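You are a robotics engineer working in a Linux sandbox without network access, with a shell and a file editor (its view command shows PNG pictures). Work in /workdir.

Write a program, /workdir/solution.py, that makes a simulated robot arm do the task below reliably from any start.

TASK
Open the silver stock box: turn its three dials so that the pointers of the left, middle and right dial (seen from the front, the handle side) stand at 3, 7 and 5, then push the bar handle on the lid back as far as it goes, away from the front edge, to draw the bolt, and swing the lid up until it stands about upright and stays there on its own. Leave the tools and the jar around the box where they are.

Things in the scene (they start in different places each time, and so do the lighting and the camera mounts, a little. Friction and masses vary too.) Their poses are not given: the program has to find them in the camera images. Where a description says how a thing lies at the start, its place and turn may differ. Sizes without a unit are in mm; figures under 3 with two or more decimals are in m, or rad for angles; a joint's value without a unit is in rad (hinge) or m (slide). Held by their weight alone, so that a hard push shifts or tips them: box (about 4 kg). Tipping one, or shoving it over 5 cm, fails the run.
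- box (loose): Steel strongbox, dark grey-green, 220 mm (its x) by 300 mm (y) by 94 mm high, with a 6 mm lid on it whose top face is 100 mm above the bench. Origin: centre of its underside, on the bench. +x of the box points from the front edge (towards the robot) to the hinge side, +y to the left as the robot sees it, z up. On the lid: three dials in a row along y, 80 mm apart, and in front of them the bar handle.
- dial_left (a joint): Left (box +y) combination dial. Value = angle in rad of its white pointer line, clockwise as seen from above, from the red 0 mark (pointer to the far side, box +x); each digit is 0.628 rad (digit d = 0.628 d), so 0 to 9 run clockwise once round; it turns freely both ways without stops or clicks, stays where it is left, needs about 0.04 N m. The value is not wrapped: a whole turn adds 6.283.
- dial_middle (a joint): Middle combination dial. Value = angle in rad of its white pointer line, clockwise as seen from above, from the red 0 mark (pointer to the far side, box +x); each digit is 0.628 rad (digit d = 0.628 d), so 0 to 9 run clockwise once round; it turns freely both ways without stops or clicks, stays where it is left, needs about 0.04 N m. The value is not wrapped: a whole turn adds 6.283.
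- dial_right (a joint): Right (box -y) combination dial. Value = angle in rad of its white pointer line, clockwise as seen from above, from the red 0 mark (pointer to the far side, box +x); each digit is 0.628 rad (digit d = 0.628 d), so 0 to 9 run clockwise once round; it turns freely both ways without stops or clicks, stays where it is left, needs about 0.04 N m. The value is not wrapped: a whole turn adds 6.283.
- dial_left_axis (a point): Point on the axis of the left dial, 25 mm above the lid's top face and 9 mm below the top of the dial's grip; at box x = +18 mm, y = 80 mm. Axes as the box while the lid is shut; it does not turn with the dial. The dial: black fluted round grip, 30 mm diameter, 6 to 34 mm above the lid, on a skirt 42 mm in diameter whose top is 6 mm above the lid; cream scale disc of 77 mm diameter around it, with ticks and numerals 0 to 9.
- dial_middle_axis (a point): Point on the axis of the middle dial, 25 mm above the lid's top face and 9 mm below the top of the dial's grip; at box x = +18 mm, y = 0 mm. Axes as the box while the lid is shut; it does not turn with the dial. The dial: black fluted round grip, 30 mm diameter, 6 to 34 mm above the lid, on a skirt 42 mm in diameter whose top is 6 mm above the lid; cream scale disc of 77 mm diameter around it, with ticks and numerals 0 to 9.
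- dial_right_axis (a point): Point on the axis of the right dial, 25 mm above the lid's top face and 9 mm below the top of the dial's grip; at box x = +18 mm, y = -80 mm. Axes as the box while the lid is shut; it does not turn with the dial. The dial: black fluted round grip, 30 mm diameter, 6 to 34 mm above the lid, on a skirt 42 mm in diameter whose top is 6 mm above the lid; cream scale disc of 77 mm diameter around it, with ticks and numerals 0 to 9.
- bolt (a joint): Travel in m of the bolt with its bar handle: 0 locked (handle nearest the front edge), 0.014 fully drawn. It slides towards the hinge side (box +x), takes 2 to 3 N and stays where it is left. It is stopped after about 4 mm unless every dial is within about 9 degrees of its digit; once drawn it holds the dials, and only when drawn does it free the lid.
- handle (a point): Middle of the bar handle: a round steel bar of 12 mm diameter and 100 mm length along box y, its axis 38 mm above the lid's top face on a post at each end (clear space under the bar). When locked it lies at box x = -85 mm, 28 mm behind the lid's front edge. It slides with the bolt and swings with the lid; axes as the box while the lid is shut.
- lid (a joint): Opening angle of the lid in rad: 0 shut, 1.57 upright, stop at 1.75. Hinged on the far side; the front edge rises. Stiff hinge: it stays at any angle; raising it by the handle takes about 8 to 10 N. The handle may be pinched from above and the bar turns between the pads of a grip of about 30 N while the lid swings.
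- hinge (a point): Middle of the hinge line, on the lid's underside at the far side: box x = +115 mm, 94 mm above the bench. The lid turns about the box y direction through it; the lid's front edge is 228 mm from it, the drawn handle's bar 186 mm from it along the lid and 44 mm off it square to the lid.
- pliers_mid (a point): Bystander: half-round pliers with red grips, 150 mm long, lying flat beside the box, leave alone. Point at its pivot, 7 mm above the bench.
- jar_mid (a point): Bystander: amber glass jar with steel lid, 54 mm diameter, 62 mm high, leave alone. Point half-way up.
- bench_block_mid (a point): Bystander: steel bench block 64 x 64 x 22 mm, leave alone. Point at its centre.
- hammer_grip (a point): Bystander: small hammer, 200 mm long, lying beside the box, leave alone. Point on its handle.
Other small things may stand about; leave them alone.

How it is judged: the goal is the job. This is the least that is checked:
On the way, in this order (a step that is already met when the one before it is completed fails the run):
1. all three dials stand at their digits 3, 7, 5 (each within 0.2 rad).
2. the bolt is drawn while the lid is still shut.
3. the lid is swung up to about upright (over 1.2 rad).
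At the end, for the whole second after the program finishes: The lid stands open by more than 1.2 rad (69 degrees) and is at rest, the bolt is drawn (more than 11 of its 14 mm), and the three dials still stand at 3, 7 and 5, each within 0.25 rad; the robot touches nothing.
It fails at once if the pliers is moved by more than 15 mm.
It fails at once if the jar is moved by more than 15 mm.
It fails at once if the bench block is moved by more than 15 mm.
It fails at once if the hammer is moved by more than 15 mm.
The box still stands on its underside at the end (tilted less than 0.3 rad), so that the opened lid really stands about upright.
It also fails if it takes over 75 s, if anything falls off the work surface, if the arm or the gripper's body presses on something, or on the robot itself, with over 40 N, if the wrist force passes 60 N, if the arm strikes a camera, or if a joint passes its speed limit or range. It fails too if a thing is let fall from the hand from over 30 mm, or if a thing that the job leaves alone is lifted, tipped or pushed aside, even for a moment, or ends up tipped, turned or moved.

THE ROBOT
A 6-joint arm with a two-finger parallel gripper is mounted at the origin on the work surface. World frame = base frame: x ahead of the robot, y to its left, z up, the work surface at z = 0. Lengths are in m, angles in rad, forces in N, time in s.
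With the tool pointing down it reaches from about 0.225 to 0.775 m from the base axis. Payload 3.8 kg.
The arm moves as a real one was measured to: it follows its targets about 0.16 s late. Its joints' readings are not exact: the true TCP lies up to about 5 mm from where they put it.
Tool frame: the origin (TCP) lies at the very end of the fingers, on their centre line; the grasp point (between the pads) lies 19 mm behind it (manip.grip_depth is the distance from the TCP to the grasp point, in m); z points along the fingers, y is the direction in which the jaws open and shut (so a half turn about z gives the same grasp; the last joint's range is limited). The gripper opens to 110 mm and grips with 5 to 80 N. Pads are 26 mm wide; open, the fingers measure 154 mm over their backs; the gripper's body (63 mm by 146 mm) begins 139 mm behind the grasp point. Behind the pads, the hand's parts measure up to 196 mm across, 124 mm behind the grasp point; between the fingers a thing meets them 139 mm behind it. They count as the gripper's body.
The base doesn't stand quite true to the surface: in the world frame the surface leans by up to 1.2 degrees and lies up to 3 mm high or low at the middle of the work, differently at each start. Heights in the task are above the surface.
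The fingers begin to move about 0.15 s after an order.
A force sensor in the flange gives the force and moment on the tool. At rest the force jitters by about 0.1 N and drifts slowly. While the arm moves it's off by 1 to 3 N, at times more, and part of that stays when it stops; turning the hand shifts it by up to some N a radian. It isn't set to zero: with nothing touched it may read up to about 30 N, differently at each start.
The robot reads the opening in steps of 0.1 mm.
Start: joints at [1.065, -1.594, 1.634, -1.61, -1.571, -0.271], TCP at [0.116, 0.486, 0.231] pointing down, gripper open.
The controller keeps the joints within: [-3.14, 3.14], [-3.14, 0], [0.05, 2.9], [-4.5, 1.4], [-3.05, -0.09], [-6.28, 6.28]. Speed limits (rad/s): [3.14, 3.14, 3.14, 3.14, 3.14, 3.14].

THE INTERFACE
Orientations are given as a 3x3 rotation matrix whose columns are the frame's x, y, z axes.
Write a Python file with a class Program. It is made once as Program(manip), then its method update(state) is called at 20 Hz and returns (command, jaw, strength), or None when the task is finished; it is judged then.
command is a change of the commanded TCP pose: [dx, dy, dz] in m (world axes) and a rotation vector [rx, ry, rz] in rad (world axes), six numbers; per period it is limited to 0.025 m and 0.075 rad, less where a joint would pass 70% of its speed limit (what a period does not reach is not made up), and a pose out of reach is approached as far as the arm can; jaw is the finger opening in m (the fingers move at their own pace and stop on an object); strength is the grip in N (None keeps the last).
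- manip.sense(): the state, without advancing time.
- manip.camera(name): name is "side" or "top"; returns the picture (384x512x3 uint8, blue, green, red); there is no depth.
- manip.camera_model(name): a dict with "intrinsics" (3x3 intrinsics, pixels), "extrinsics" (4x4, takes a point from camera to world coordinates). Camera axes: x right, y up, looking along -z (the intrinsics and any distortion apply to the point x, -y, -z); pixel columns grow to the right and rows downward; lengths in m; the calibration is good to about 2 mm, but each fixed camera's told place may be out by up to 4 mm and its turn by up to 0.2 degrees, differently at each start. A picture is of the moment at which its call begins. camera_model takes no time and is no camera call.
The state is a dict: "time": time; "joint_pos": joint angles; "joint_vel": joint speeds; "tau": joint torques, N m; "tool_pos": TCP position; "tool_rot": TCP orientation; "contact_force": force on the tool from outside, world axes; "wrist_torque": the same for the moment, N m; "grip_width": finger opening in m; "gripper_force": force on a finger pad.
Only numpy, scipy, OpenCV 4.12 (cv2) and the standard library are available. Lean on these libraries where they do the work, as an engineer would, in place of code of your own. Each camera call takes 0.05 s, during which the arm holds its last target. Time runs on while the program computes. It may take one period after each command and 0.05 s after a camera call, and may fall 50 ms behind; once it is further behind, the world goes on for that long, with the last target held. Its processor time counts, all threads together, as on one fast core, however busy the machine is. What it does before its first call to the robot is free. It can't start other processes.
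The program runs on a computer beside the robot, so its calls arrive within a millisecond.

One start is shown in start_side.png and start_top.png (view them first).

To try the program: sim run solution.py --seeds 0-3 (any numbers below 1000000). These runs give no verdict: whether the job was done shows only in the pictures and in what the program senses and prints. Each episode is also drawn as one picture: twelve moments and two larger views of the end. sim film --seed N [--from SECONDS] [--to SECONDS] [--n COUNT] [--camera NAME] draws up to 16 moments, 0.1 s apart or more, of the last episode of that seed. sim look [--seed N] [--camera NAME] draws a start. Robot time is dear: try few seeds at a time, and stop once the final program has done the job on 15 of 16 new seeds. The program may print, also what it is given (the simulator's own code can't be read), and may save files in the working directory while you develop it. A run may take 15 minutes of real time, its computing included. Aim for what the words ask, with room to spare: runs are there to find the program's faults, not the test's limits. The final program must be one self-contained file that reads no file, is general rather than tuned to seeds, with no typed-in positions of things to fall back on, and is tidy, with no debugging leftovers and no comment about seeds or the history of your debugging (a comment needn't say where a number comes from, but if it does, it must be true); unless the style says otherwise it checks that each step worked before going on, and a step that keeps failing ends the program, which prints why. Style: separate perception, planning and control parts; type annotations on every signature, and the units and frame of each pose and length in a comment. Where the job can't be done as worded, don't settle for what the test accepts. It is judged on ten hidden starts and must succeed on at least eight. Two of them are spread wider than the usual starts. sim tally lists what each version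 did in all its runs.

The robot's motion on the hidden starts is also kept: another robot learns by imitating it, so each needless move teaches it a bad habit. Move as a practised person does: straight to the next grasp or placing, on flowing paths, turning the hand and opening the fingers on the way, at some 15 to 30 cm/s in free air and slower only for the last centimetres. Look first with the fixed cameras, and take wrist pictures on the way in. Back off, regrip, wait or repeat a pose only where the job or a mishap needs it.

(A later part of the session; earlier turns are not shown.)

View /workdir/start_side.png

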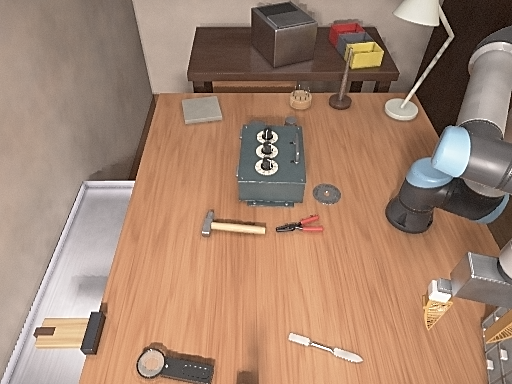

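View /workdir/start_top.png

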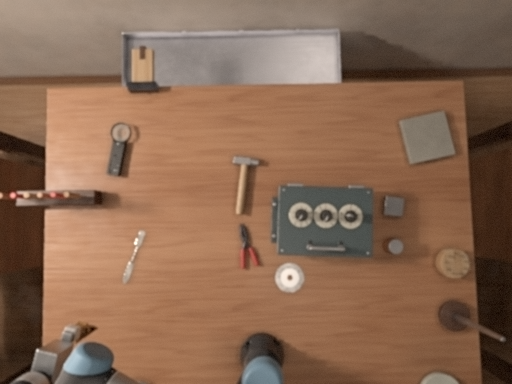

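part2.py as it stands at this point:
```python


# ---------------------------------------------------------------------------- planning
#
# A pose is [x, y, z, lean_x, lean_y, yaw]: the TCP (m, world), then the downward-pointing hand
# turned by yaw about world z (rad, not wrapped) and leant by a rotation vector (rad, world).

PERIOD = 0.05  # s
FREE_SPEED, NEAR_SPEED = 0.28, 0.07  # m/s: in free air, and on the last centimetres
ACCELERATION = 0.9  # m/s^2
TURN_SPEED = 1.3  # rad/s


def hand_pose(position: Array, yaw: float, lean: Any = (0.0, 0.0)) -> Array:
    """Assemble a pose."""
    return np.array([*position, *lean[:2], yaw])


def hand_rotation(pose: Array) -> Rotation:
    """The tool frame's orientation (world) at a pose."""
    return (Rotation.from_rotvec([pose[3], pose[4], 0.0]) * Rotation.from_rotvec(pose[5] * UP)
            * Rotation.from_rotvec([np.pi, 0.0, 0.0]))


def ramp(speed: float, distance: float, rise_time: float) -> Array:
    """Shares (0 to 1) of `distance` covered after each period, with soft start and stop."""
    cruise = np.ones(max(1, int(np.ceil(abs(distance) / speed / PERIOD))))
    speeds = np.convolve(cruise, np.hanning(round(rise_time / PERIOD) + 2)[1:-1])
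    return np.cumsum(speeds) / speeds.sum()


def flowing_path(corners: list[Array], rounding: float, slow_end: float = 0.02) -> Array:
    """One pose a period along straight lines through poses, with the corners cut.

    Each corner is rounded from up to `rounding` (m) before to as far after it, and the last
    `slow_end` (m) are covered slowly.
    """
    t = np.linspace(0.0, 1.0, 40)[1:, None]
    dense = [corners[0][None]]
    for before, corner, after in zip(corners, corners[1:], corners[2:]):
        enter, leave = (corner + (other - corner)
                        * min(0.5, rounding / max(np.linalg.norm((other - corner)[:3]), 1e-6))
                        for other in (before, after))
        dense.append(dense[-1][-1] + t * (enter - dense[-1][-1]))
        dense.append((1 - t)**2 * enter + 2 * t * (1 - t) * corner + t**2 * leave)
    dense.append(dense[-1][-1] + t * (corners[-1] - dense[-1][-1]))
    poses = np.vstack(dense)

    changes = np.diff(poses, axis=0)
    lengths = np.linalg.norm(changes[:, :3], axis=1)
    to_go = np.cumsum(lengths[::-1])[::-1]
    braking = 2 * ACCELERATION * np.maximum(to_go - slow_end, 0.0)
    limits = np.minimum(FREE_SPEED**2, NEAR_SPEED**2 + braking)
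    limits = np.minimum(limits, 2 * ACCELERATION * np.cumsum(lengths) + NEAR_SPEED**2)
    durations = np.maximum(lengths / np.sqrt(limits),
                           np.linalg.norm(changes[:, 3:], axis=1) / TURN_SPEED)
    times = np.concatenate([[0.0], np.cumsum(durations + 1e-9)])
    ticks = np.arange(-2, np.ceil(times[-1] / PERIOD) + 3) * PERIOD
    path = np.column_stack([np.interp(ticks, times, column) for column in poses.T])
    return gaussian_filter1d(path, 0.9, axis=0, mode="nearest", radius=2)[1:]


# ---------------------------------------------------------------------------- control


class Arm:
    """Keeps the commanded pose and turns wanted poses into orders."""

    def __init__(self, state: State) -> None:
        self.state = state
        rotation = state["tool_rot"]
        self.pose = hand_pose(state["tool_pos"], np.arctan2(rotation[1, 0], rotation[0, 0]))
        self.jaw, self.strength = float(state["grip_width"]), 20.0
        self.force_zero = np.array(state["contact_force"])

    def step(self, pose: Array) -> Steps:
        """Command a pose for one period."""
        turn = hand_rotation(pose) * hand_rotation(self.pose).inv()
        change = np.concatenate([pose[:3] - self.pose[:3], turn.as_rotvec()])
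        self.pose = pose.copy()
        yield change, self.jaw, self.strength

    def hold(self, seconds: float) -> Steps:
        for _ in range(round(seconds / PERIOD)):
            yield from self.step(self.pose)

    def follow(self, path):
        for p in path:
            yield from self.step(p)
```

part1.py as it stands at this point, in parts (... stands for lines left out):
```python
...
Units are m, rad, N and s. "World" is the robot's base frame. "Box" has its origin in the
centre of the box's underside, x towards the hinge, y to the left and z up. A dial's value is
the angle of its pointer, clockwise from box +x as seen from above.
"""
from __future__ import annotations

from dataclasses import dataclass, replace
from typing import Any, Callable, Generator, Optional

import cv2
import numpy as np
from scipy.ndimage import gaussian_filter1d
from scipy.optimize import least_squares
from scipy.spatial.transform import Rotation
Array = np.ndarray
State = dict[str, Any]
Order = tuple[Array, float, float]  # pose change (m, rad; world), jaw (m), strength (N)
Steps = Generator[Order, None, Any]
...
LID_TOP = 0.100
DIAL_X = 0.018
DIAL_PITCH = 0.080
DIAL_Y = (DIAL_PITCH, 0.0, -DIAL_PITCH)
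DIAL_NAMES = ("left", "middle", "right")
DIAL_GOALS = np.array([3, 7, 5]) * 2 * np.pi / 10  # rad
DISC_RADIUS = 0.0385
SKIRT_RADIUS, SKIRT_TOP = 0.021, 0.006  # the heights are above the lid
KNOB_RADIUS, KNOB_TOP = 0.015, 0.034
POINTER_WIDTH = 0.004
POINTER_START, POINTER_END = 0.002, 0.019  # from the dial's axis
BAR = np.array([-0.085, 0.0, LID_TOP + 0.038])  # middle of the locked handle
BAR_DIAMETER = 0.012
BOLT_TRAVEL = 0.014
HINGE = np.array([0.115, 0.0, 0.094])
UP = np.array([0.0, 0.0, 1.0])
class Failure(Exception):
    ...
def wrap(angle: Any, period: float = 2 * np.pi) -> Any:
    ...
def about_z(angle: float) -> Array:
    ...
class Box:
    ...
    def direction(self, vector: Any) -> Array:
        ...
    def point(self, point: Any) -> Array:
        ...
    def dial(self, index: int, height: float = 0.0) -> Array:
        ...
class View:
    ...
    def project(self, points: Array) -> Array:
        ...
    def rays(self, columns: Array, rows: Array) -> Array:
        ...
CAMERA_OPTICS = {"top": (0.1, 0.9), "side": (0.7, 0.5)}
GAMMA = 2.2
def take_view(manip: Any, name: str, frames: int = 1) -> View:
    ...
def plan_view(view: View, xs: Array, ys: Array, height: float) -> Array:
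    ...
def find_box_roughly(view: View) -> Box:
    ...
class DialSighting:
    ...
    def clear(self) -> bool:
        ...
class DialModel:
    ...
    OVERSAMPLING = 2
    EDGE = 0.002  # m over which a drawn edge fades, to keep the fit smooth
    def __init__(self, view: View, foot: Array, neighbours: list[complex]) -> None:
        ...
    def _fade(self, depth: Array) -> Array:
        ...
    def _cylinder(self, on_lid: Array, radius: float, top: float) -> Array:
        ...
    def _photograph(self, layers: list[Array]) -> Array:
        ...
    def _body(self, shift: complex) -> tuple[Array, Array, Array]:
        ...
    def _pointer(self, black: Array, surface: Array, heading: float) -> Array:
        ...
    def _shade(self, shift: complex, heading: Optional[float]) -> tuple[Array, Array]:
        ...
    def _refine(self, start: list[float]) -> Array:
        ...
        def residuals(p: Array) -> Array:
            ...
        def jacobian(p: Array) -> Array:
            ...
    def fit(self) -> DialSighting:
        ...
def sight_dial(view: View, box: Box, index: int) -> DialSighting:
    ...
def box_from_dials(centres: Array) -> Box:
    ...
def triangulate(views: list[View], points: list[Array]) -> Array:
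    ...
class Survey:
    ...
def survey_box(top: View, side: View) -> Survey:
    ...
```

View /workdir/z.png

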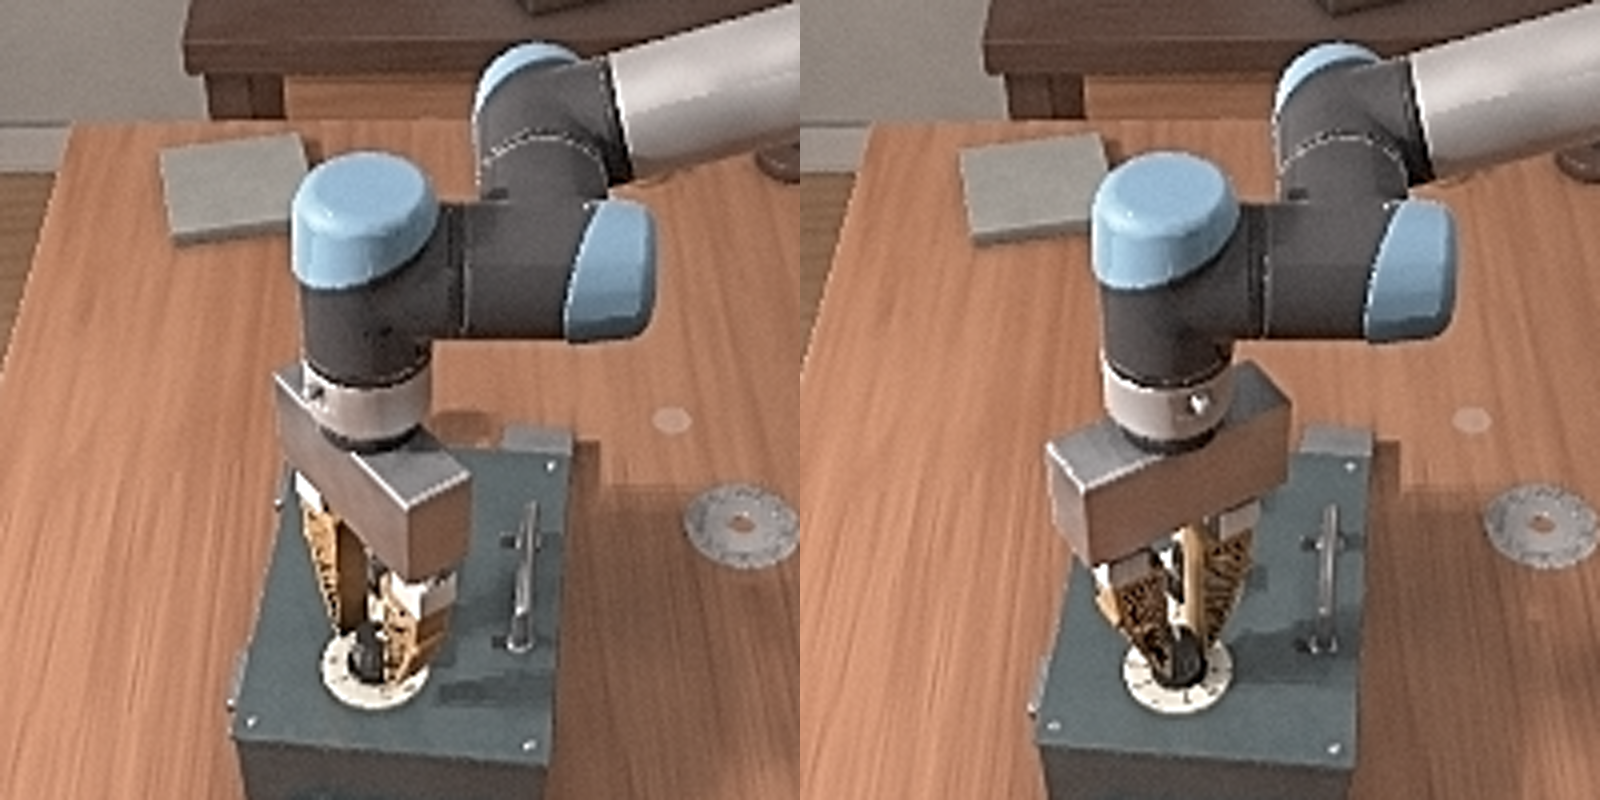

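```bash
cd /workdir; python3 - <<'E'
s=open('part2.py').read()
s=s[:s.index("# ---------------------------------------------------------------------------- control")].rstrip()+"\n"
s=s.replace("TURN_SPEED = 1.3  # rad/s\n",'''TURN_SPEED = 1.3  # rad/s
WRIST_RANGE = 5.0  # rad of the last joint, leaving room for the base joint's swing
DIAL_GRASP_HEIGHT = 0.017  # m, fingertips above the lid
TRAVEL_HEIGHT = 0.070  # m, fingertips above the lid: clears the knobs and the handle
UPRIGHT = 1.55  # rad, the lid's goal
EASY_REACH = 0.745  # m from the base axis, with the hand plumb at the open lid's height
HAND_LENGTH = 0.34  # m, fingertips to wrist centre
''')
s+='''

def path_to_grasp(start: Array, grasp: Array, box: Box) -> Array:
    """Up from between the knobs if need be, over the lid and down to a grasp pose."""
    level = box.origin[2] + LID_TOP + TRAVEL_HEIGHT
    corners = [start, grasp + (level - grasp[2]) * hand_pose(UP, 0.0), grasp]
    if start[2] < level:
        corners.insert(1, start + (level - start[2]) * hand_pose(UP, 0.0))
    return flowing_path(corners, rounding=0.035, slow_end=0.012)


def path_to_lookout(start: Array, box: Box) -> Array:
    """Up and aside to where the arm hides the dials from neither camera."""
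    bearing = np.arctan2(box.origin[1], box.origin[0]) - 0.7
    level = box.origin[2] + LID_TOP + 1.5 * TRAVEL_HEIGHT
    above = hand_pose([*start[:2], level], start[5])
    aside = hand_pose([0.36 * np.cos(bearing), 0.36 * np.sin(bearing), level], start[5])
    return flowing_path([start, above, aside], rounding=0.035, slow_end=0.0)


def first_yaw(box: Box, turns: Array, yaw: float, wrist: float) -> float:
    """The hand's yaw for the first dial, so that the last turn leaves it square to the bar.

    The knobs are round, so the hand need not turn between them. `turns` are the dials' turns,
    `yaw` and `wrist` the hand's present yaw and last joint angle (all rad).
    """
    def cost(first: float) -> float:
        wrists = wrist + yaw - first + np.cumsum([0.0, *turns])
        return abs(first - yaw) + 100 * max(0.0, np.abs(wrists).max() - WRIST_RANGE)

    nearest = yaw + wrap(box.yaw + np.pi / 2 + np.sum(turns) - yaw, np.pi)
    return min(nearest + np.pi * np.arange(-2, 3), key=cost)


def bar_from_hinge(box: Box, angle: float) -> Array:
    """From the hinge to the drawn handle (m, world axes) with the lid at `angle` (rad)."""
    shut = BAR + [BOLT_TRAVEL, 0.0, 0.0] - HINGE
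    return box.direction(Rotation.from_rotvec([0.0, angle, 0.0]).apply(shut))


def plan_opening(box: Box) -> tuple[Array, float]:
    """The hand's lean (rotation vector, rad, world) on the bar, and the lid's end angle (rad).

    For a far box the wrist leans towards the base, and the lid stops short by the same angle
    to keep its edge clear of the near finger.
    """
    bar = bar_from_hinge(box, UPRIGHT)
    excess = np.linalg.norm((box.point(HINGE) + bar)[:2]) - EASY_REACH
    lean = float(np.clip(excess / (HAND_LENGTH + bar[2]), 0.0, 0.2))
    return box.direction([0.0, -lean, 0.0]), UPRIGHT - lean


# ---------------------------------------------------------------------------- control

STIFFNESS = 12000.0  # N/m across the fingers: the give that the joint readings do not show
SENSOR_LEVER = 0.31  # m from the pads to the point about which the moment is given
PAD_GIVE = 0.002  # m by which the opening reads less than the thing it holds
DIAL_STRENGTH, BAR_STRENGTH = 15.0, 30.0  # N
DIAL_TOLERANCE = 0.12  # rad; the bolt allows 0.157
ATTEMPTS = 3


class Arm:
    """Keeps the commanded pose, turns wanted poses into orders and reads the wrist sensor."""

    def __init__(self, state: State) -> None:
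        self.state = state
        self.pose = hand_pose(state["tool_pos"], 0.0)
        self.pose[5] = self.yaw
        self.jaw, self.strength = float(state["grip_width"]), DIAL_STRENGTH  # m, N
        self.zero = self._wrench()

    @property
    def yaw(self) -> float:
        """The measured yaw (rad, world), unwrapped to lie near the commanded one."""
        x_axis = self.state["tool_rot"][:, 0]
        return self.pose[5] + wrap(np.arctan2(x_axis[1], x_axis[0]) - self.pose[5])

    def _wrench(self) -> Array:
        """Force (N) and moment (N m) as rows, in tool axes, where the sensor's offset is fixed."""
        readings = np.array([self.state["contact_force"], self.state["wrist_torque"]])
        return readings @ self.state["tool_rot"]

    def tare(self) -> None:
        """Take the present reading as that of a free hand."""
        self.zero = self._wrench()

    def force(self) -> Array:
        """Force on the pads (N, world); across the fingers from the moment, which is steadier."""
        force, moment = self._wrench() - self.zero
        return self.state["tool_rot"] @ [moment[1] / SENSOR_LEVER, -moment[0] / SENSOR_LEVER,
                                         force[2]]

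    def relaxed_position(self) -> Array:
        """Where the TCP (m, world) would put no sideways load on what the hand holds."""
        return self.state["tool_pos"] + self.force() / STIFFNESS

    def holds(self, diameter: float) -> bool:
        """Whether the fingers press on something about `diameter` (m) thick."""
        return (self.state["gripper_force"] > 0.4 * self.strength
                and abs(self.state["grip_width"] + PAD_GIVE - diameter) < 0.005)

    def step(self, pose: Array) -> Steps:
        """Command a pose for one period."""
        turn = hand_rotation(pose) * hand_rotation(self.pose).inv()
        change = np.concatenate([pose[:3] - self.pose[:3], turn.as_rotvec()])
        self.pose = pose.copy()
        yield change, self.jaw, self.strength

    def hold(self, seconds: float) -> Steps:
        """Keep the commanded pose."""
        for _ in range(round(seconds / PERIOD)):
            yield from self.step(self.pose)

    def travel(self, path: Array, jaw: float) -> Steps:
        """Follow a path through free air, setting the opening (m) on the way."""
        for i, pose in enumerate(path):
            if i == len(path) // 3:
                self.jaw = jaw
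            yield from self.step(pose)
            if np.linalg.norm(self.force()) > 15.0:
                for earlier in path[max(i - 10, 0):i][::-2]:
                    yield from self.step(earlier)
                raise Failure("the hand met something on its way")

    def pinch(self, diameter: float, play: float, strength: float) -> Steps:
        """Close on a round thing up to `play` (m) off centre, centring the hand by touch.

        The box slides under a light push, so the fingers close slowly and the hand moves over
        as soon as one of them touches.
        """
        closing_speed = 0.03  # m/s
        self.jaw, self.strength = diameter + 2 * play, strength
        yield from self.hold(0.1)
        self.tare()
        pose = self.pose.copy()
        axis = hand_rotation(pose).as_matrix()[:, 1]
        for _ in range(round((2 * play / closing_speed + 1.0) / PERIOD)):
            if self.holds(diameter):
                self.jaw = 0.0
                return
            push = self.force() @ axis
            if abs(push) > 1.2:
                gap = max(self.state["grip_width"] + PAD_GIVE - diameter, 0.0) / 2
                pose[:3] += axis * ((self.relaxed_position() - pose[:3]) @ axis
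                                    + np.sign(push) * gap)
            self.jaw = max(self.jaw - closing_speed * PERIOD, 0.0)
            yield from self.step(pose)
        raise Failure("the fingers closed without finding their hold")

    def release(self, jaw: float) -> Steps:
        """Open to `jaw` (m) and wait until the pads come free."""
        self.jaw = jaw
        for _ in range(round(1.0 / PERIOD)):
            yield from self.step(self.pose)
            if self.state["gripper_force"] < 1.0:
                return
        raise Failure("the fingers do not come free")


class AxisFilter:
    """Kalman filter for a held knob's axis.

    Its state (m) is the axis's world x and y, and the TCP's distance from it along tool x.
    """

    def __init__(self, position: Array, yaw: float, doubt: float) -> None:
        """Start from the TCP (m, world) centred between the jaws, within `doubt` (m) sideways."""
        self.mean = np.array([position[0], position[1], 0.0])
        sideways = np.array([np.cos(yaw), np.sin(yaw), -1.0])
        self.covariance = doubt**2 * np.outer(sideways, sideways) + np.diag([1e-6, 1e-6, 0.0])

    @staticmethod
    def _model(yaw: float) -> Array:
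        """The matrix that takes the state to the TCP's world x and y at `yaw` (rad)."""
        return np.array([[1.0, 0.0, np.cos(yaw)], [0.0, 1.0, np.sin(yaw)]])

    def update(self, position: Array, yaw: float) -> None:
        """Take in a TCP position (m, world) at which the hand is relaxed at `yaw` (rad)."""
        model = self._model(yaw)
        self.covariance += np.eye(3) * 0.0001**2
        spread = model @ self.covariance @ model.T + np.eye(2) * 0.0003**2
        gain = self.covariance @ model.T @ np.linalg.inv(spread)
        self.mean += gain @ (position[:2] - model @ self.mean)
        self.covariance -= gain @ model @ self.covariance

    def position(self, yaw: float) -> Array:
        """The TCP's x and y (m, world) that leave the knob unloaded at `yaw` (rad)."""
        return self._model(yaw) @ self.mean


def turn_knob(arm: Arm, turn: float, speed: float, doubt: float) -> Steps:
    """Turn the held knob clockwise (rad, rad/s) about its own axis.

    `doubt` (m) is how far the hand may be off that axis. Returns the axis's x and y (m, world).
    """
    axis = AxisFilter(arm.relaxed_position(), arm.yaw, doubt)
    goal, height = arm.pose[5] - turn, arm.pose[2]
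    for share in [*ramp(speed, turn, 0.3), *np.ones(20)]:
        if share == 1.0 and abs(arm.yaw - goal) < 0.03:
            return axis.mean[:2]
        if not arm.holds(2 * KNOB_RADIUS):
            raise Failure("the knob slipped from the fingers")
        axis.update(arm.relaxed_position(), arm.yaw)
        yaw = goal + turn * (1 - share)
        yield from arm.step(hand_pose([*axis.position(yaw), height], yaw))
    raise Failure("the hand did not finish its turn")


def push_bolt(arm: Arm, box: Box) -> Steps:
    """Push the held bar towards the hinge until it stops; put it back if it stops early."""
    stop_force = 5.0  # N: more than the bolt takes, less than shifts the box
    back = box.direction([1.0, 0.0, 0.0])
    start, pose, pushed = arm.relaxed_position(), arm.pose.copy(), 0.0
    while -arm.force() @ back < stop_force and pushed < BOLT_TRAVEL + 0.005:
        pushed += PERIOD * (0.02 if pushed < BOLT_TRAVEL - 0.001 else 0.006)
        yield from arm.step(pose + hand_pose(pushed * back, 0.0))
    drawn = (arm.relaxed_position() - start) @ back
    if drawn < 0.009:
        for share in ramp(0.03, pushed, 0.1):
            yield from arm.step(pose + hand_pose((1 - share) * pushed * back, 0.0))
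        raise Failure(f"the bolt stops after {drawn * 1000:.0f} mm")


def swing_lid(arm: Arm, box: Box, end_angle: float) -> Steps:
    """Carry the held bar round the hinge to `end_angle` (rad), yielding along the radius.

    A light push towards the hinge keeps the bolt drawn; as the lid rises it grows, and presses
    the box onto the bench against sliding.
    """
    speed, compliance = 0.75, 0.0006  # rad/s; m/s per N
    pose, stretch = arm.pose.copy(), 0.0
    pose[:2] = arm.relaxed_position()[:2]
    pivot = pose[:3] - bar_from_hinge(box, 0.0)  # m, world: the TCP's centre of swing
    for angle in end_angle * ramp(speed, end_angle, 0.5):
        outward = arm.state["tool_pos"] - pivot
        outward /= np.linalg.norm(outward)
        wanted = 2.0 + 6.0 * outward[2]**2
        stretch += compliance * PERIOD * (arm.force() @ outward - wanted)
        if not arm.holds(BAR_DIAMETER):
            raise Failure("the handle slipped from the fingers")
        if np.linalg.norm(arm.force()) > 28.0 or abs(stretch) > 0.025:
            raise Failure("the lid does not swing about its hinge")
        radius = bar_from_hinge(box, angle)
        pose[:3] = pivot + radius * (1 + stretch / np.linalg.norm(radius))
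        yield from arm.step(pose)
    yield from arm.hold(0.15)
    if np.linalg.norm(arm.state["tool_pos"] - pose[:3]) > 0.02:
        raise Failure("the arm cannot reach far enough to stand the lid up")


class Job:
    """The steps of the task, in order, with their checks and retries."""

    def __init__(self, manip: Any, arm: Arm) -> None:
        self.manip, self.arm = manip, arm
        self._look()

    def _look(self) -> None:
        """Survey the box afresh."""
        self.survey = survey_box(take_view(self.manip, "top", 2), take_view(self.manip, "side"))
        self.box = self.survey.box  # corrected by touch as the work goes on
        self.play = 0.011  # m by which a grasp may be off centre
        self.turns = wrap(DIAL_GOALS - self.survey.dials)  # rad still to turn, clockwise
        self.due = [i for i in range(3) if abs(self.turns[i]) > 0.04]
        self.unchecked: Optional[int] = None

    def _check_last_dial(self) -> None:
        """Read the dial that the hand has just left, and queue it again if it is off.

        If the hand hides it, the bolt is the check.
        """
        index, self.unchecked = self.unchecked, None
        if index is None:
            return
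        sighting = sight_dial(take_view(self.manip, "side"), self.survey.box_in_side, index)
        error = wrap(DIAL_GOALS[index] - (self.box.yaw - sighting.heading))
        if sighting.clear and abs(error) > DIAL_TOLERANCE:
            print(f"The {DIAL_NAMES[index]} dial is {error:.2f} rad off; turning it again.")
            self.turns[index] = error
            self.due.append(index)

    def _set_dial(self, index: int, yaw: float) -> Steps:
        """Grasp a dial with the hand at `yaw` (rad), turn it and let go."""
        arm, opening = self.arm, 2 * KNOB_RADIUS + 0.022
        grasp = hand_pose(self.box.dial(index, DIAL_GRASP_HEIGHT), yaw)
        yield from arm.travel(path_to_grasp(arm.pose, grasp, self.box), opening)
        self._check_last_dial()
        yield from arm.pinch(2 * KNOB_RADIUS, self.play, DIAL_STRENGTH)
        speed = 0.9 if self.play > 0.005 else TURN_SPEED
        axis = yield from turn_knob(arm, self.turns[index], speed, self.play / 2)
        yield from arm.release(opening)
        self.box = replace(self.box, origin=self.box.origin + [*(axis - grasp[:2]), 0.0])
        if abs(self.turns[index]) > 0.4:  # a shorter turn says too little about the axis
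            self.play = 0.004
        self.unchecked = index

    def _set_dials(self) -> Steps:
        """Set the dials from left to right, so that the side camera sees each one afterwards."""
        for _ in range(ATTEMPTS):
            batch, self.due = self.due, []
            yaw = first_yaw(self.box, self.turns[batch], self.arm.pose[5],
                            self.arm.state["joint_pos"][5])
            for index in batch:
                yield from self._set_dial(index, yaw)
                yaw = self.arm.pose[5]
            if not self.due:
                return
        raise Failure("a dial does not stay at its digit")

    def _draw_bolt(self) -> Steps:
        """Pinch the bar from above and push it back."""
        arm = self.arm
        yaw = first_yaw(self.box, np.zeros(0), arm.pose[5], arm.state["joint_pos"][5])
        grasp = hand_pose(self.box.point(BAR), yaw, plan_opening(self.box)[0])
        grasp[:3] += hand_rotation(grasp).apply(self.manip.grip_depth * UP)
        yield from arm.travel(path_to_grasp(arm.pose, grasp, self.box), BAR_DIAMETER + 0.022)
        yield from arm.pinch(BAR_DIAMETER, self.play, BAR_STRENGTH)
        yield from push_bolt(arm, self.box)

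    def _unlock(self) -> Steps:
        """Set the dials and draw the bolt; after a mishap, stand back, look and try again."""
        for attempt in range(1, ATTEMPTS + 1):
            try:
                yield from self._set_dials()
                yield from self._draw_bolt()
                return
            except Failure as failure:
                yield from self.arm.release(self.arm.state["grip_width"] + 0.02)
                yield from self.arm.travel(path_to_lookout(self.arm.pose, self.box), self.arm.jaw)
                if attempt == ATTEMPTS:
                    raise
                print(f"Looking again, as {failure}.")
                yield from self.arm.hold(0.2)
                self._look()

    def _leave_bar(self) -> Steps:
        """Let go, opening only as far as the lid behind the finger allows, and draw out."""
        arm = self.arm
        yield from arm.release(BAR_DIAMETER + 0.008)
        start, out = arm.pose, hand_pose(hand_rotation(arm.pose).apply(-0.045 * UP), 0.0)
        yield from arm.travel(start + np.outer(ramp(0.15, 0.045, 0.25), out), arm.jaw)
        yield from arm.hold(0.2)

    def run(self) -> Steps:
        """Do the whole task."""
        end_angle = plan_opening(self.box)[1]
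        yield from self._unlock()
        try:
            yield from swing_lid(self.arm, self.box, end_angle)
        except Failure:
            yield from self._leave_bar()
            raise
        yield from self._leave_bar()
        print("Dials set, bolt drawn, lid up.")


class Program:
    """Runs the job, one order a period."""

    def __init__(self, manip: Any) -> None:
        self.manip = manip
        self.arm: Optional[Arm] = None
        self.steps: Optional[Steps] = None

    def update(self, state: State) -> Optional[Order]:
        """The next order, or None once the job is done or given up."""
        try:
            if self.steps is None:
                self.arm = Arm(state)
                self.steps = Job(self.manip, self.arm).run()
            self.arm.state = state
            return next(self.steps, None)
        except Failure as failure:
            print(f"Giving up: {failure}.")
            return None
'''
open('solution.py','w').write(open('part1.py').read().replace("Any, Callable, ","Any, ")+s)
E
cat > dbg.py <<'E'

import pickle as _p, time as _t
_P=Program; _sd=sight_dial; _S=[]
def sight_dial(v,b,i):
    s=_sd(v,b,i); _S.append((i,round(float(wrap(b.yaw-s.heading-DIAL_GOALS[i])),3),round(float(s.misfit),2),round(float(s.pointer),2),((s.centre-b.dial(i))*1e3).round(1)[:2].tolist())); return s
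class Program(_P):
    def __init__(s,m): super().__init__(m); s.log=[]; s.pics=[]; s.last=None
    def update(s,st):
        o=super().update(st)
        g=s.steps;n=[]
        while g is not None and hasattr(g,'gi_code'): n.append(g.gi_code.co_name); g=g.gi_yieldfrom
        tag=[x for x in n if x not in('step','hold')][-1] if n else ''
        s.log.append((tag,st,s.arm.pose.copy(),s.arm.jaw,s.arm.force()))
        if o is None:
            s.pics=[s.manip.camera(c) for c in('side','top')]
            name=f'/workdir/logs/{_t.time_ns()}.pkl'
            _p.dump((s.log,s.pics,[s.manip.camera_model(c) for c in('side','top')],_B),open(name,'wb'))
            print(name,'box',_B[0].box.origin.round(3),round(_B[0].box.yaw,2),_B[0].dials.round(2),'end',plan_opening(_B[0].box)[1].__round__(2));print('checks',_S[6:])
            seg=[]
            for t,x,p,j,f in s.log:
                if not seg or seg[-1][0]!=t: seg.append([t,x['time'],0])
                seg[-1][2]=max(seg[-1][2],np.linalg.norm(f[:2]))
            print(' '.join(f'{t[:5]}@{a:.1f}:{f:.1f}' for t,a,f in seg),'minelbow',min(l[1]['joint_pos'][2] for l in s.log).round(2))
        return o
_sb=survey_box;_B=[]
def survey_box(a,b):
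    r=_sb(a,b);_B.append(r);return r
E
cat > show.py <<'E'
import pickle,numpy as np,cv2,glob,sys
np.set_printoptions(precision=1,suppress=True,linewidth=200,floatmode='fixed')
L,P,_,B=pickle.load(open(sorted(glob.glob('logs/*'))[int(sys.argv[1])],'rb'))
c,s_=np.cos(B[0].box.yaw),np.sin(B[0].box.yaw);R=np.array([[c,-s_,0],[s_,c,0],[0,0,1]]);o=B[0].box.origin
for i,(t,s,p,j,f) in enumerate(L):
    if t[:4] in sys.argv[3:] and i%int(sys.argv[2])==0:print(t[:5],f"{s['time']:.2f}",(p[:3]-o)@R*1e3,(s['tool_pos']-o)@R*1e3,f"{p[5]:.2f}",f@R,f"{j*1e3:.1f} {s['grip_width']*1e3:.1f} {s['gripper_force']:.1f}")
E
mkdir -p logs; cat solution.py dbg.py > e.py; sim run e.py --seeds 1; python3 show.py -1 2 pinc turn push swin rele
```

```text
seed 1: ran (21.15 s, 0.2 s of it while the program computed)
  peaks (forces smoothed over 0.04 s; joint_speed as a share of its limit): {'wrist_N': 14.85, 'joint_speed': 0.44}
  printed:
    Dials set, bolt drawn, lid up.
    /workdir/logs/1799214396583270005.pkl box [0.545 0.054 0.001] -0.1 [2.89 3.03 5.21] end 1.55
    checks [(0, -0.074, 0.22, 0.87, [0.1, 0.0]), (1, 0.095, 0.27, 0.59, [-0.1, -0.1])]
    trave@0.0:1.0 pinch@3.0:5.9 turn_@4.2:2.4 relea@5.6:0.2 trave@5.8:1.0 pinch@6.9:0.2 turn_@7.6:0.3 relea@9.0:0.2 trave@9.2:1.1 pinch@10.3:0.3 turn_@11.0:0.5 relea@12.9:0.5 trave@13.2:1.2 pinch@14.4:2.2 push_@15.1:3.6 swing@16.1:12.2 relea@18.9:5.1 trave@19.1:0.2 _leav@19.6:0.0 run@19.8:0.0 minelbow 0.73
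seed 1 drawn, picture: /workdir/pics/film_14_1.png
1 run
Traceback (most recent call last):
  File "/workdir/show.py", line 3, in <module>
    L,P,_,B=pickle.load(open(sorted(glob.glob('logs/*'))[int(sys.argv[1])],'rb'))
            ~~~~~~~~~~~^^^^^^^^^^^^^^^^^^^^^^^^^^^^^^^^^^^^^^^^^^^^^^^^^^^^^^^^^^
ModuleNotFoundError: No module named 'program'
```

```bash
cd /workdir; sed -i '1a import solution; sys.modules["program"]=solution' show.py; python3 show.py -1 2 pinc turn push swin rele
```

View /workdir/pics/film_14_1.png

```text
pinch 3.05 [ 18.0  80.0 117.0] [ 17.7  80.1 120.8] -0.24 [-0.0 -0.1 -0.6] 52.0 52.0 0.0
pinch 3.15 [ 18.0  80.0 117.0] [ 17.9  80.0 118.1] -0.24 [0.0 0.0 0.0] 50.5 52.0 0.0
pinch 3.25 [ 18.0  80.0 117.0] [ 17.9  80.0 117.3] -0.24 [ 0.1  0.0 -0.2] 47.5 52.0 0.0
pinch 3.35 [ 18.0  80.0 117.0] [ 18.0  80.0 117.1] -0.24 [0.0 0.0 0.2] 44.5 51.0 0.0
pinch 3.45 [ 18.0  80.0 117.0] [ 18.0  80.0 117.0] -0.24 [0.0 0.0 0.3] 41.5 48.2 0.0
pinch 3.55 [ 18.0  80.0 117.0] [ 18.0  80.0 117.0] -0.24 [0.0 0.0 0.3] 38.5 45.3 0.0
pinch 3.65 [ 18.0  80.0 117.0] [ 18.0  80.0 117.0] -0.24 [0.0 0.0 0.1] 35.5 42.3 0.0
pinch 3.75 [ 18.0  80.0 117.0] [ 18.0  80.0 117.0] -0.24 [0.0 0.0 0.1] 32.5 39.4 0.0
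pinch 3.85 [ 17.4  75.3 117.0] [ 18.0  79.7 117.0] -0.24 [-0.7 -3.5  0.2] 29.5 36.3 1.6
pinch 3.95 [ 17.4  75.4 117.0] [ 17.8  78.4 116.9] -0.24 [-1.0 -4.5  0.1] 26.5 33.3 2.2
pinch 4.05 [ 17.3  75.1 117.0] [ 17.5  76.5 117.0] -0.24 [-0.6 -1.9  0.1] 23.5 30.4 0.9
turn_ 4.15 [ 17.4  75.8 117.0] [ 17.4  75.7 117.0] -0.24 [ 0.2  1.3 -0.8] 0.0 27.4 14.9
turn_ 4.25 [ 17.4  75.8 117.0] [ 17.4  75.7 117.0] -0.21 [ 0.6  1.8 -1.2] 0.0 27.4 15.0
turn_ 4.35 [ 17.4  75.8 117.0] [ 17.4  75.8 117.0] -0.13 [-0.1  0.5 -0.3] 0.0 27.4 15.0
turn_ 4.45 [ 17.4  75.6 117.0] [ 17.4  75.7 117.0] -0.04 [-0.4 -0.7  0.2] 0.0 27.4 15.0
turn_ 4.55 [ 17.4  75.1 117.0] [ 17.4  75.6 117.0] 0.04 [-0.3 -1.4  0.6] 0.0 27.4 15.0
turn_ 4.65 [ 17.4  74.7 117.0] [ 17.4  75.3 117.0] 0.13 [-0.1 -1.1  0.2] 0.0 27.4 15.0
turn_ 4.75 [ 17.5  74.5 117.0] [ 17.4  75.0 117.0] 0.22 [ 0.0 -0.1  0.5] 0.0 27.4 15.0
turn_ 4.85 [ 17.6  74.3 117.0] [ 17.4  74.8 117.0] 0.31 [-0.0  0.3  0.4] 0.0 27.4 15.0
turn_ 4.95 [ 17.7  74.1 117.0] [ 17.5  74.5 117.0] 0.39 [-0.1  0.3 -0.5] 0.0 27.4 15.0
turn_ 5.05 [ 17.8  73.9 117.0] [ 17.6  74.3 117.0] 0.48 [-0.2  0.2 -0.1] 0.0 27.4 15.0
turn_ 5.15 [ 17.9  73.7 117.0] [ 17.7  74.1 117.0] 0.57 [-0.2  0.1  0.5] 0.0 27.4 15.0
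turn_ 5.25 [ 18.1  73.6 117.0] [ 17.8  73.9 117.0] 0.66 [-0.2  0.0 -1.1] 0.0 27.4 15.0
turn_ 5.35 [ 18.2  73.4 117.0] [ 17.9  73.7 117.0] 0.73 [-0.2  0.0  0.1] 0.0 27.4 15.0
turn_ 5.45 [ 18.3  73.4 117.0] [ 18.1  73.6 117.0] 0.76 [-0.2  0.0 -0.2] 0.0 27.4 15.0
turn_ 5.55 [ 18.3  73.3 117.0] [ 18.2  73.4 117.0] 0.76 [-0.2  0.0  0.1] 0.0 27.4 15.0
relea 5.65 [ 18.3  73.3 117.0] [ 18.2  73.4 117.0] 0.76 [-0.2  0.1 -0.6] 52.0 27.4 15.0
relea 5.75 [ 18.3  73.3 117.0] [ 18.3  73.3 117.0] 0.76 [-0.1  0.1 -0.0] 52.0 27.4 15.0
pinch 7.00 [ 20.0  -4.6 117.0] [ 19.9  -4.6 118.1] 0.76 [-0.1 -0.1  0.2] 38.0 52.0 0.0
pinch 7.10 [ 20.0  -4.6 117.0] [ 20.0  -4.6 117.3] 0.76 [0.0 0.0 0.4] 35.0 52.0 0.0
pinch 7.20 [ 20.0  -4.6 117.0] [ 20.0  -4.6 117.1] 0.76 [ 0.0 -0.1  0.4] 32.0 40.2 0.0
pinch 7.30 [ 20.0  -4.6 117.0] [ 20.0  -4.6 117.0] 0.76 [-0.0 -0.1  0.3] 29.0 36.0 0.0
pinch 7.40 [ 20.0  -4.6 117.0] [ 20.0  -4.6 117.0] 0.76 [-0.0 -0.0  0.5] 26.0 32.8 0.0
pinch 7.50 [ 20.0  -4.6 117.0] [ 20.0  -4.6 117.0] 0.76 [-0.1  0.1  0.7] 23.0 29.8 0.2
turn_ 7.60 [ 20.0  -4.6 117.0] [ 20.0  -4.6 117.0] 0.76 [-0.2  0.1  0.7] 0.0 27.4 15.0
turn_ 7.70 [ 20.0  -4.6 117.0] [ 20.0  -4.6 117.0] 0.71 [-0.1  0.1  0.7] 0.0 27.4 15.0
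turn_ 7.80 [ 20.0  -4.6 117.0] [ 20.0  -4.6 117.0] 0.60 [0.0 0.0 1.4] 0.0 27.4 15.0
turn_ 7.90 [ 20.0  -4.6 117.0] [ 20.0  -4.6 117.0] 0.47 [ 0.1 -0.0  0.5] 0.0 27.4 15.0
turn_ 8.00 [ 20.0  -4.6 117.0] [ 20.0  -4.6 117.0] 0.34 [ 0.1 -0.1  0.8] 0.0 27.4 15.0
turn_ 8.10 [ 20.0  -4.6 117.0] [ 20.0  -4.6 117.0] 0.21 [ 0.1 -0.2  0.8] 0.0 27.4 15.0
turn_ 8.20 [ 20.0  -4.6 117.0] [ 20.0  -4.6 117.0] 0.08 [ 0.1 -0.2 -0.3] 0.0 27.4 15.0
turn_ 8.30 [ 20.0  -4.7 117.0] [ 20.0  -4.6 117.0] -0.05 [ 0.1 -0.3  1.1] 0.0 27.4 15.0
turn_ 8.40 [ 20.0  -4.7 117.0] [ 20.0  -4.7 117.0] -0.18 [-0.0 -0.2  0.7] 0.0 27.4 15.0
turn_ 8.50 [ 20.0  -4.7 117.0] [ 20.0  -4.7 117.0] -0.31 [-0.1 -0.2  0.2] 0.0 27.4 15.0
turn_ 8.60 [ 20.0  -4.7 117.0] [ 20.0  -4.7 117.0] -0.44 [-0.0 -0.1 -0.1] 0.0 27.4 15.0
turn_ 8.70 [ 20.0  -4.8 117.0] [ 20.0  -4.7 117.0] -0.55 [-0.1 -0.2 -0.1] 0.0 27.4 15.0
turn_ 8.80 [ 20.0  -4.8 117.0] [ 20.0  -4.7 117.0] -0.60 [-0.1 -0.1  0.4] 0.0 27.4 15.0
turn_ 8.90 [ 19.9  -4.7 117.0] [ 19.9  -4.7 117.0] -0.60 [ 0.0 -0.1  0.0] 0.0 27.4 15.0
relea 9.00 [ 19.9  -4.7 117.0] [ 19.9  -4.7 117.0] -0.60 [ 0.0 -0.1  0.0] 52.0 27.4 15.0
relea 9.10 [ 19.9  -4.7 117.0] [ 19.9  -4.7 117.0] -0.60 [ 0.0 -0.1  0.2] 52.0 27.4 15.0
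pinch 10.30 [ 19.8 -84.7 117.0] [ 19.8 -84.5 121.0] -0.60 [ 0.1 -0.1 -0.3] 38.0 52.0 0.0
pinch 10.45 [ 19.8 -84.7 117.0] [ 19.8 -84.7 117.6] -0.60 [0.0 0.0 0.0] 36.5 52.0 0.0
pinch 10.55 [ 19.8 -84.7 117.0] [ 19.8 -84.7 117.2] -0.60 [-0.0  0.0 -0.3] 33.5 44.5 0.0
pinch 10.65 [ 19.8 -84.7 117.0] [ 19.8 -84.7 117.1] -0.60 [-0.0  0.1 -0.2] 30.5 37.8 0.0
pinch 10.75 [ 19.8 -84.7 117.0] [ 19.8 -84.7 117.0] -0.60 [-0.0  0.1 -0.3] 27.5 34.3 0.0
pinch 10.85 [ 19.8 -84.7 117.0] [ 19.8 -84.7 117.0] -0.60 [-0.0  0.0 -0.3] 24.5 31.4 0.0
pinch 10.95 [ 19.8 -84.7 117.0] [ 19.9 -84.7 117.0] -0.60 [ 0.1  0.3 -0.4] 21.5 28.4 4.5
turn_ 11.05 [ 19.9 -84.6 117.0] [ 19.9 -84.7 117.0] -0.58 [ 0.1  0.3 -0.4] 0.0 27.4 15.0
turn_ 11.15 [ 19.9 -84.6 117.0] [ 19.9 -84.6 117.0] -0.50 [ 0.0  0.2 -0.8] 0.0 27.4 15.0
turn_ 11.25 [ 19.9 -84.6 117.0] [ 19.9 -84.6 117.0] -0.37 [-0.1  0.3 -0.4] 0.0 27.4 15.0
turn_ 11.35 [ 19.9 -84.5 117.0] [ 19.9 -84.6 117.0] -0.24 [-0.0  0.4 -0.7] 0.0 27.4 15.0
turn_ 11.45 [ 19.9 -84.4 117.0] [ 19.9 -84.5 117.0] -0.12 [-0.0  0.3 -0.7] 0.0 27.4 15.0
turn_ 11.55 [ 19.9 -84.4 117.0] [ 19.9 -84.5 117.0] 0.01 [-0.1  0.1  0.3] 0.0 27.4 15.0
turn_ 11.65 [ 19.9 -84.4 117.0] [ 19.9 -84.5 117.0] 0.14 [-0.2 -0.0 -0.4] 0.0 27.4 15.0
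turn_ 11.75 [ 19.9 -84.4 117.0] [ 19.9 -84.4 117.0] 0.27 [-0.2 -0.0 -0.4] 0.0 27.4 15.0
turn_ 11.85 [ 19.8 -84.4 117.0] [ 19.9 -84.4 117.0] 0.40 [-0.2  0.0  0.8] 0.0 27.4 15.0
turn_ 11.95 [ 19.8 -84.3 117.0] [ 19.9 -84.4 117.0] 0.53 [-0.2  0.0  0.2] 0.0 27.4 15.0
turn_ 12.05 [ 19.8 -84.3 117.0] [ 19.8 -84.4 117.0] 0.66 [-0.2  0.0 -0.3] 0.0 27.4 15.0
turn_ 12.15 [ 19.8 -84.3 117.0] [ 19.8 -84.4 117.0] 0.79 [-0.2 -0.1 -1.0] 0.0 27.4 15.0
turn_ 12.25 [ 19.8 -84.3 117.0] [ 19.8 -84.4 117.0] 0.92 [-0.2 -0.1 -0.3] 0.0 27.4 15.0
turn_ 12.35 [ 19.7 -84.3 117.0] [ 19.8 -84.4 117.0] 1.05 [-0.2 -0.2 -1.0] 0.0 27.4 15.0
turn_ 12.45 [ 19.7 -84.3 117.0] [ 19.8 -84.4 117.0] 1.18 [-0.1 -0.2 -0.2] 0.0 27.4 15.0
turn_ 12.55 [ 19.7 -84.4 117.0] [ 19.7 -84.4 117.0] 1.31 [-0.2 -0.3  0.6] 0.0 27.4 15.0
turn_ 12.65 [ 19.7 -84.4 117.0] [ 19.7 -84.4 117.0] 1.42 [-0.1 -0.3  0.4] 0.0 27.4 15.0
turn_ 12.75 [ 19.7 -84.4 117.0] [ 19.7 -84.4 117.0] 1.46 [-0.1 -0.4  0.3] 0.0 27.4 15.0
turn_ 12.85 [ 19.7 -84.4 117.0] [ 19.7 -84.4 117.0] 1.47 [-0.1 -0.5 -0.5] 0.0 27.4 15.0
relea 12.95 [ 19.7 -84.5 117.0] [ 19.7 -84.5 117.0] 1.47 [-0.1 -0.4 -0.0] 52.0 27.4 15.0
relea 13.05 [ 19.7 -84.5 117.0] [ 19.7 -84.5 117.0] 1.47 [-0.1 -0.3 -0.1] 52.0 27.4 15.0
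pinch 14.45 [-83.3  -4.5 119.1] [-83.3  -4.6 122.0] 1.47 [-0.1 -0.3 -1.5] 20.0 33.9 0.0
pinch 14.55 [-83.3  -4.5 119.1] [-83.4  -4.6 119.9] 1.47 [0.0 0.0 0.0] 18.5 33.9 0.0
pinch 14.65 [-83.3  -4.5 119.1] [-83.3  -4.5 119.3] 1.47 [0.0 0.0 0.4] 15.5 26.4 0.0
pinch 14.75 [-83.3  -4.5 119.1] [-83.3  -4.5 119.2] 1.47 [-0.0  0.0  0.4] 12.5 19.8 0.0
pinch 14.85 [-83.3  -4.5 119.1] [-83.3  -4.5 119.1] 1.47 [-0.0  0.0  0.5] 9.5 16.4 0.0
pinch 14.95 [-83.3  -4.5 119.1] [-83.3  -4.5 119.1] 1.47 [0.0 0.0 0.4] 6.5 13.3 0.0
pinch 15.05 [-82.7  -4.5 119.1] [-83.1  -4.5 119.2] 1.47 [ 2.2  0.0 -0.6] 3.5 10.3 4.2
push_ 15.15 [-80.7  -4.5 119.1] [-82.9  -4.5 119.1] 1.47 [-1.4 -0.1  2.2] 0.0 8.9 30.0
push_ 15.25 [-78.7  -4.5 119.1] [-82.2  -4.5 119.1] 1.47 [-2.2 -0.2  1.9] 0.0 8.9 30.0
push_ 15.35 [-76.7  -4.5 119.1] [-80.7  -4.5 119.1] 1.47 [-2.2 -0.3  2.1] 0.0 8.9 30.0
push_ 15.45 [-74.7  -4.5 119.1] [-78.9  -4.5 119.1] 1.47 [-2.2 -0.3  2.1] 0.0 8.9 30.0
push_ 15.55 [-72.7  -4.5 119.1] [-76.9  -4.5 119.1] 1.47 [-2.2 -0.4  1.6] 0.0 8.9 30.0
push_ 15.65 [-70.7  -4.5 119.1] [-74.9  -4.6 119.1] 1.47 [-2.2 -0.4  1.2] 0.0 8.9 30.0
push_ 15.75 [-69.4  -4.5 119.1] [-72.9  -4.6 119.1] 1.47 [-2.2 -0.4  1.0] 0.0 8.9 30.0
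push_ 15.85 [-68.8  -4.5 119.1] [-71.1  -4.6 119.1] 1.47 [-2.1 -0.4  1.4] 0.0 8.9 30.0
push_ 15.95 [-68.2  -4.5 119.1] [-69.9  -4.6 119.1] 1.47 [-2.1 -0.4  1.3] 0.0 8.9 30.0
push_ 16.05 [-67.6  -4.5 119.1] [-69.1  -4.6 119.0] 1.47 [-2.1 -0.4  1.2] 0.0 8.9 30.0
swing 16.15 [-69.4  -4.6 119.2] [-68.7  -4.6 119.0] 1.47 [-6.8 -0.6  4.6] 0.0 8.9 30.0
swing 16.25 [-69.3  -4.6 121.0] [-68.7  -4.6 119.0] 1.47 [-5.6 -0.5  3.6] 0.0 8.9 30.0
swing 16.35 [-67.6  -4.6 126.5] [-69.2  -4.6 119.4] 1.47 [ 2.0 -0.4 -9.3] 0.0 8.9 30.0
swing 16.45 [-64.1  -4.6 136.5] [-69.2  -4.6 121.5] 1.47 [  1.6  -0.4 -10.1] 0.0 8.9 30.0
swing 16.55 [-59.0  -4.6 149.1] [-67.6  -4.6 127.3] 1.47 [ -0.7   0.0 -10.5] 0.0 8.9 30.0
swing 16.65 [-52.9  -4.6 161.8] [-64.4  -4.5 136.7] 1.47 [-3.5  0.1 -9.4] 0.0 8.9 30.0
swing 16.75 [-45.9  -4.6 173.9] [-59.5  -4.5 148.3] 1.47 [-4.2  0.2 -8.8] 0.0 8.7 30.1
swing 16.85 [-38.2  -4.6 185.6] [-53.7  -4.5 160.5] 1.47 [-7.6  0.3 -8.3] 0.0 8.7 30.1
swing 16.95 [-29.7  -4.6 196.8] [-47.0  -4.5 172.6] 1.47 [-8.7  0.3 -5.6] 0.0 8.7 30.1
swing 17.05 [-20.3  -4.6 207.3] [-39.1  -4.5 184.4] 1.47 [-9.2  0.4 -6.0] 0.0 8.7 30.0
swing 17.15 [-10.2  -4.6 217.0] [-30.6  -4.5 195.6] 1.47 [-9.8  0.3 -5.2] 0.0 8.7 30.0
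swing 17.25 [  0.7  -4.6 225.9] [-21.2  -4.5 206.1] 1.47 [-9.1  0.3 -5.7] 0.0 8.7 30.1
swing 17.35 [ 12.2  -4.6 234.0] [-11.1  -4.5 215.9] 1.47 [-10.0   0.2  -5.1] 0.0 8.9 30.2
swing 17.45 [ 24.3  -4.6 241.1] [ -0.2  -4.5 224.8] 1.47 [-8.5  0.2 -4.2] 0.0 8.9 30.2
swing 17.55 [ 36.9  -4.6 247.3] [ 11.3  -4.5 233.0] 1.47 [-9.8  0.1 -3.6] 0.0 8.9 30.2
swing 17.65 [ 49.9  -4.6 252.5] [ 23.4  -4.5 240.2] 1.47 [-9.6 -0.0 -2.5] 0.0 8.9 30.2
swing 17.75 [ 63.2  -4.6 256.8] [ 35.9  -4.5 246.5] 1.47 [-11.0  -0.1   1.1] 0.0 8.9 30.2
swing 17.85 [ 76.7  -4.6 260.2] [ 48.9  -4.5 252.0] 1.47 [-11.0  -0.2   1.9] 0.0 8.9 30.2
swing 17.95 [ 90.5  -4.6 262.6] [ 62.3  -4.6 256.5] 1.47 [-12.2  -0.3   5.4] 0.0 8.9 30.2
swing 18.05 [104.4  -4.6 264.1] [ 75.9  -4.6 260.2] 1.47 [-11.7  -0.5   7.5] 0.0 8.9 30.3
swing 18.15 [118.4  -4.6 264.8] [ 89.8  -4.6 263.0] 1.47 [-10.8  -0.8  10.0] 0.0 8.9 30.3
swing 18.25 [132.3  -4.6 264.4] [103.9  -4.7 264.9] 1.47 [-9.9 -1.2 12.6] 0.0 8.7 30.2
swing 18.35 [144.6  -4.6 263.3] [118.0  -4.8 265.7] 1.47 [-8.5 -1.5 13.6] 0.0 8.7 30.0
swing 18.45 [152.8  -4.6 262.2] [131.6  -4.8 265.6] 1.47 [-6.9 -1.8 14.2] 0.0 8.7 30.0
swing 18.55 [156.2  -4.6 261.8] [143.2  -4.9 264.7] 1.47 [-5.4 -1.9 14.2] 0.0 8.7 30.1
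swing 18.65 [156.9  -4.6 262.0] [151.1  -4.9 263.7] 1.47 [-4.3 -2.0 12.4] 0.0 8.7 30.1
swing 18.75 [156.9  -4.6 262.0] [154.9  -5.0 263.3] 1.47 [-4.2 -2.1 12.1] 0.0 8.7 30.1
relea 18.85 [156.9  -4.6 262.0] [156.3  -5.0 263.1] 1.47 [-4.4 -2.2 10.9] 20.0 8.7 30.1
relea 18.95 [156.9  -4.6 262.0] [156.7  -5.0 263.1] 1.47 [-4.5 -2.3 10.4] 20.0 8.7 30.1
```

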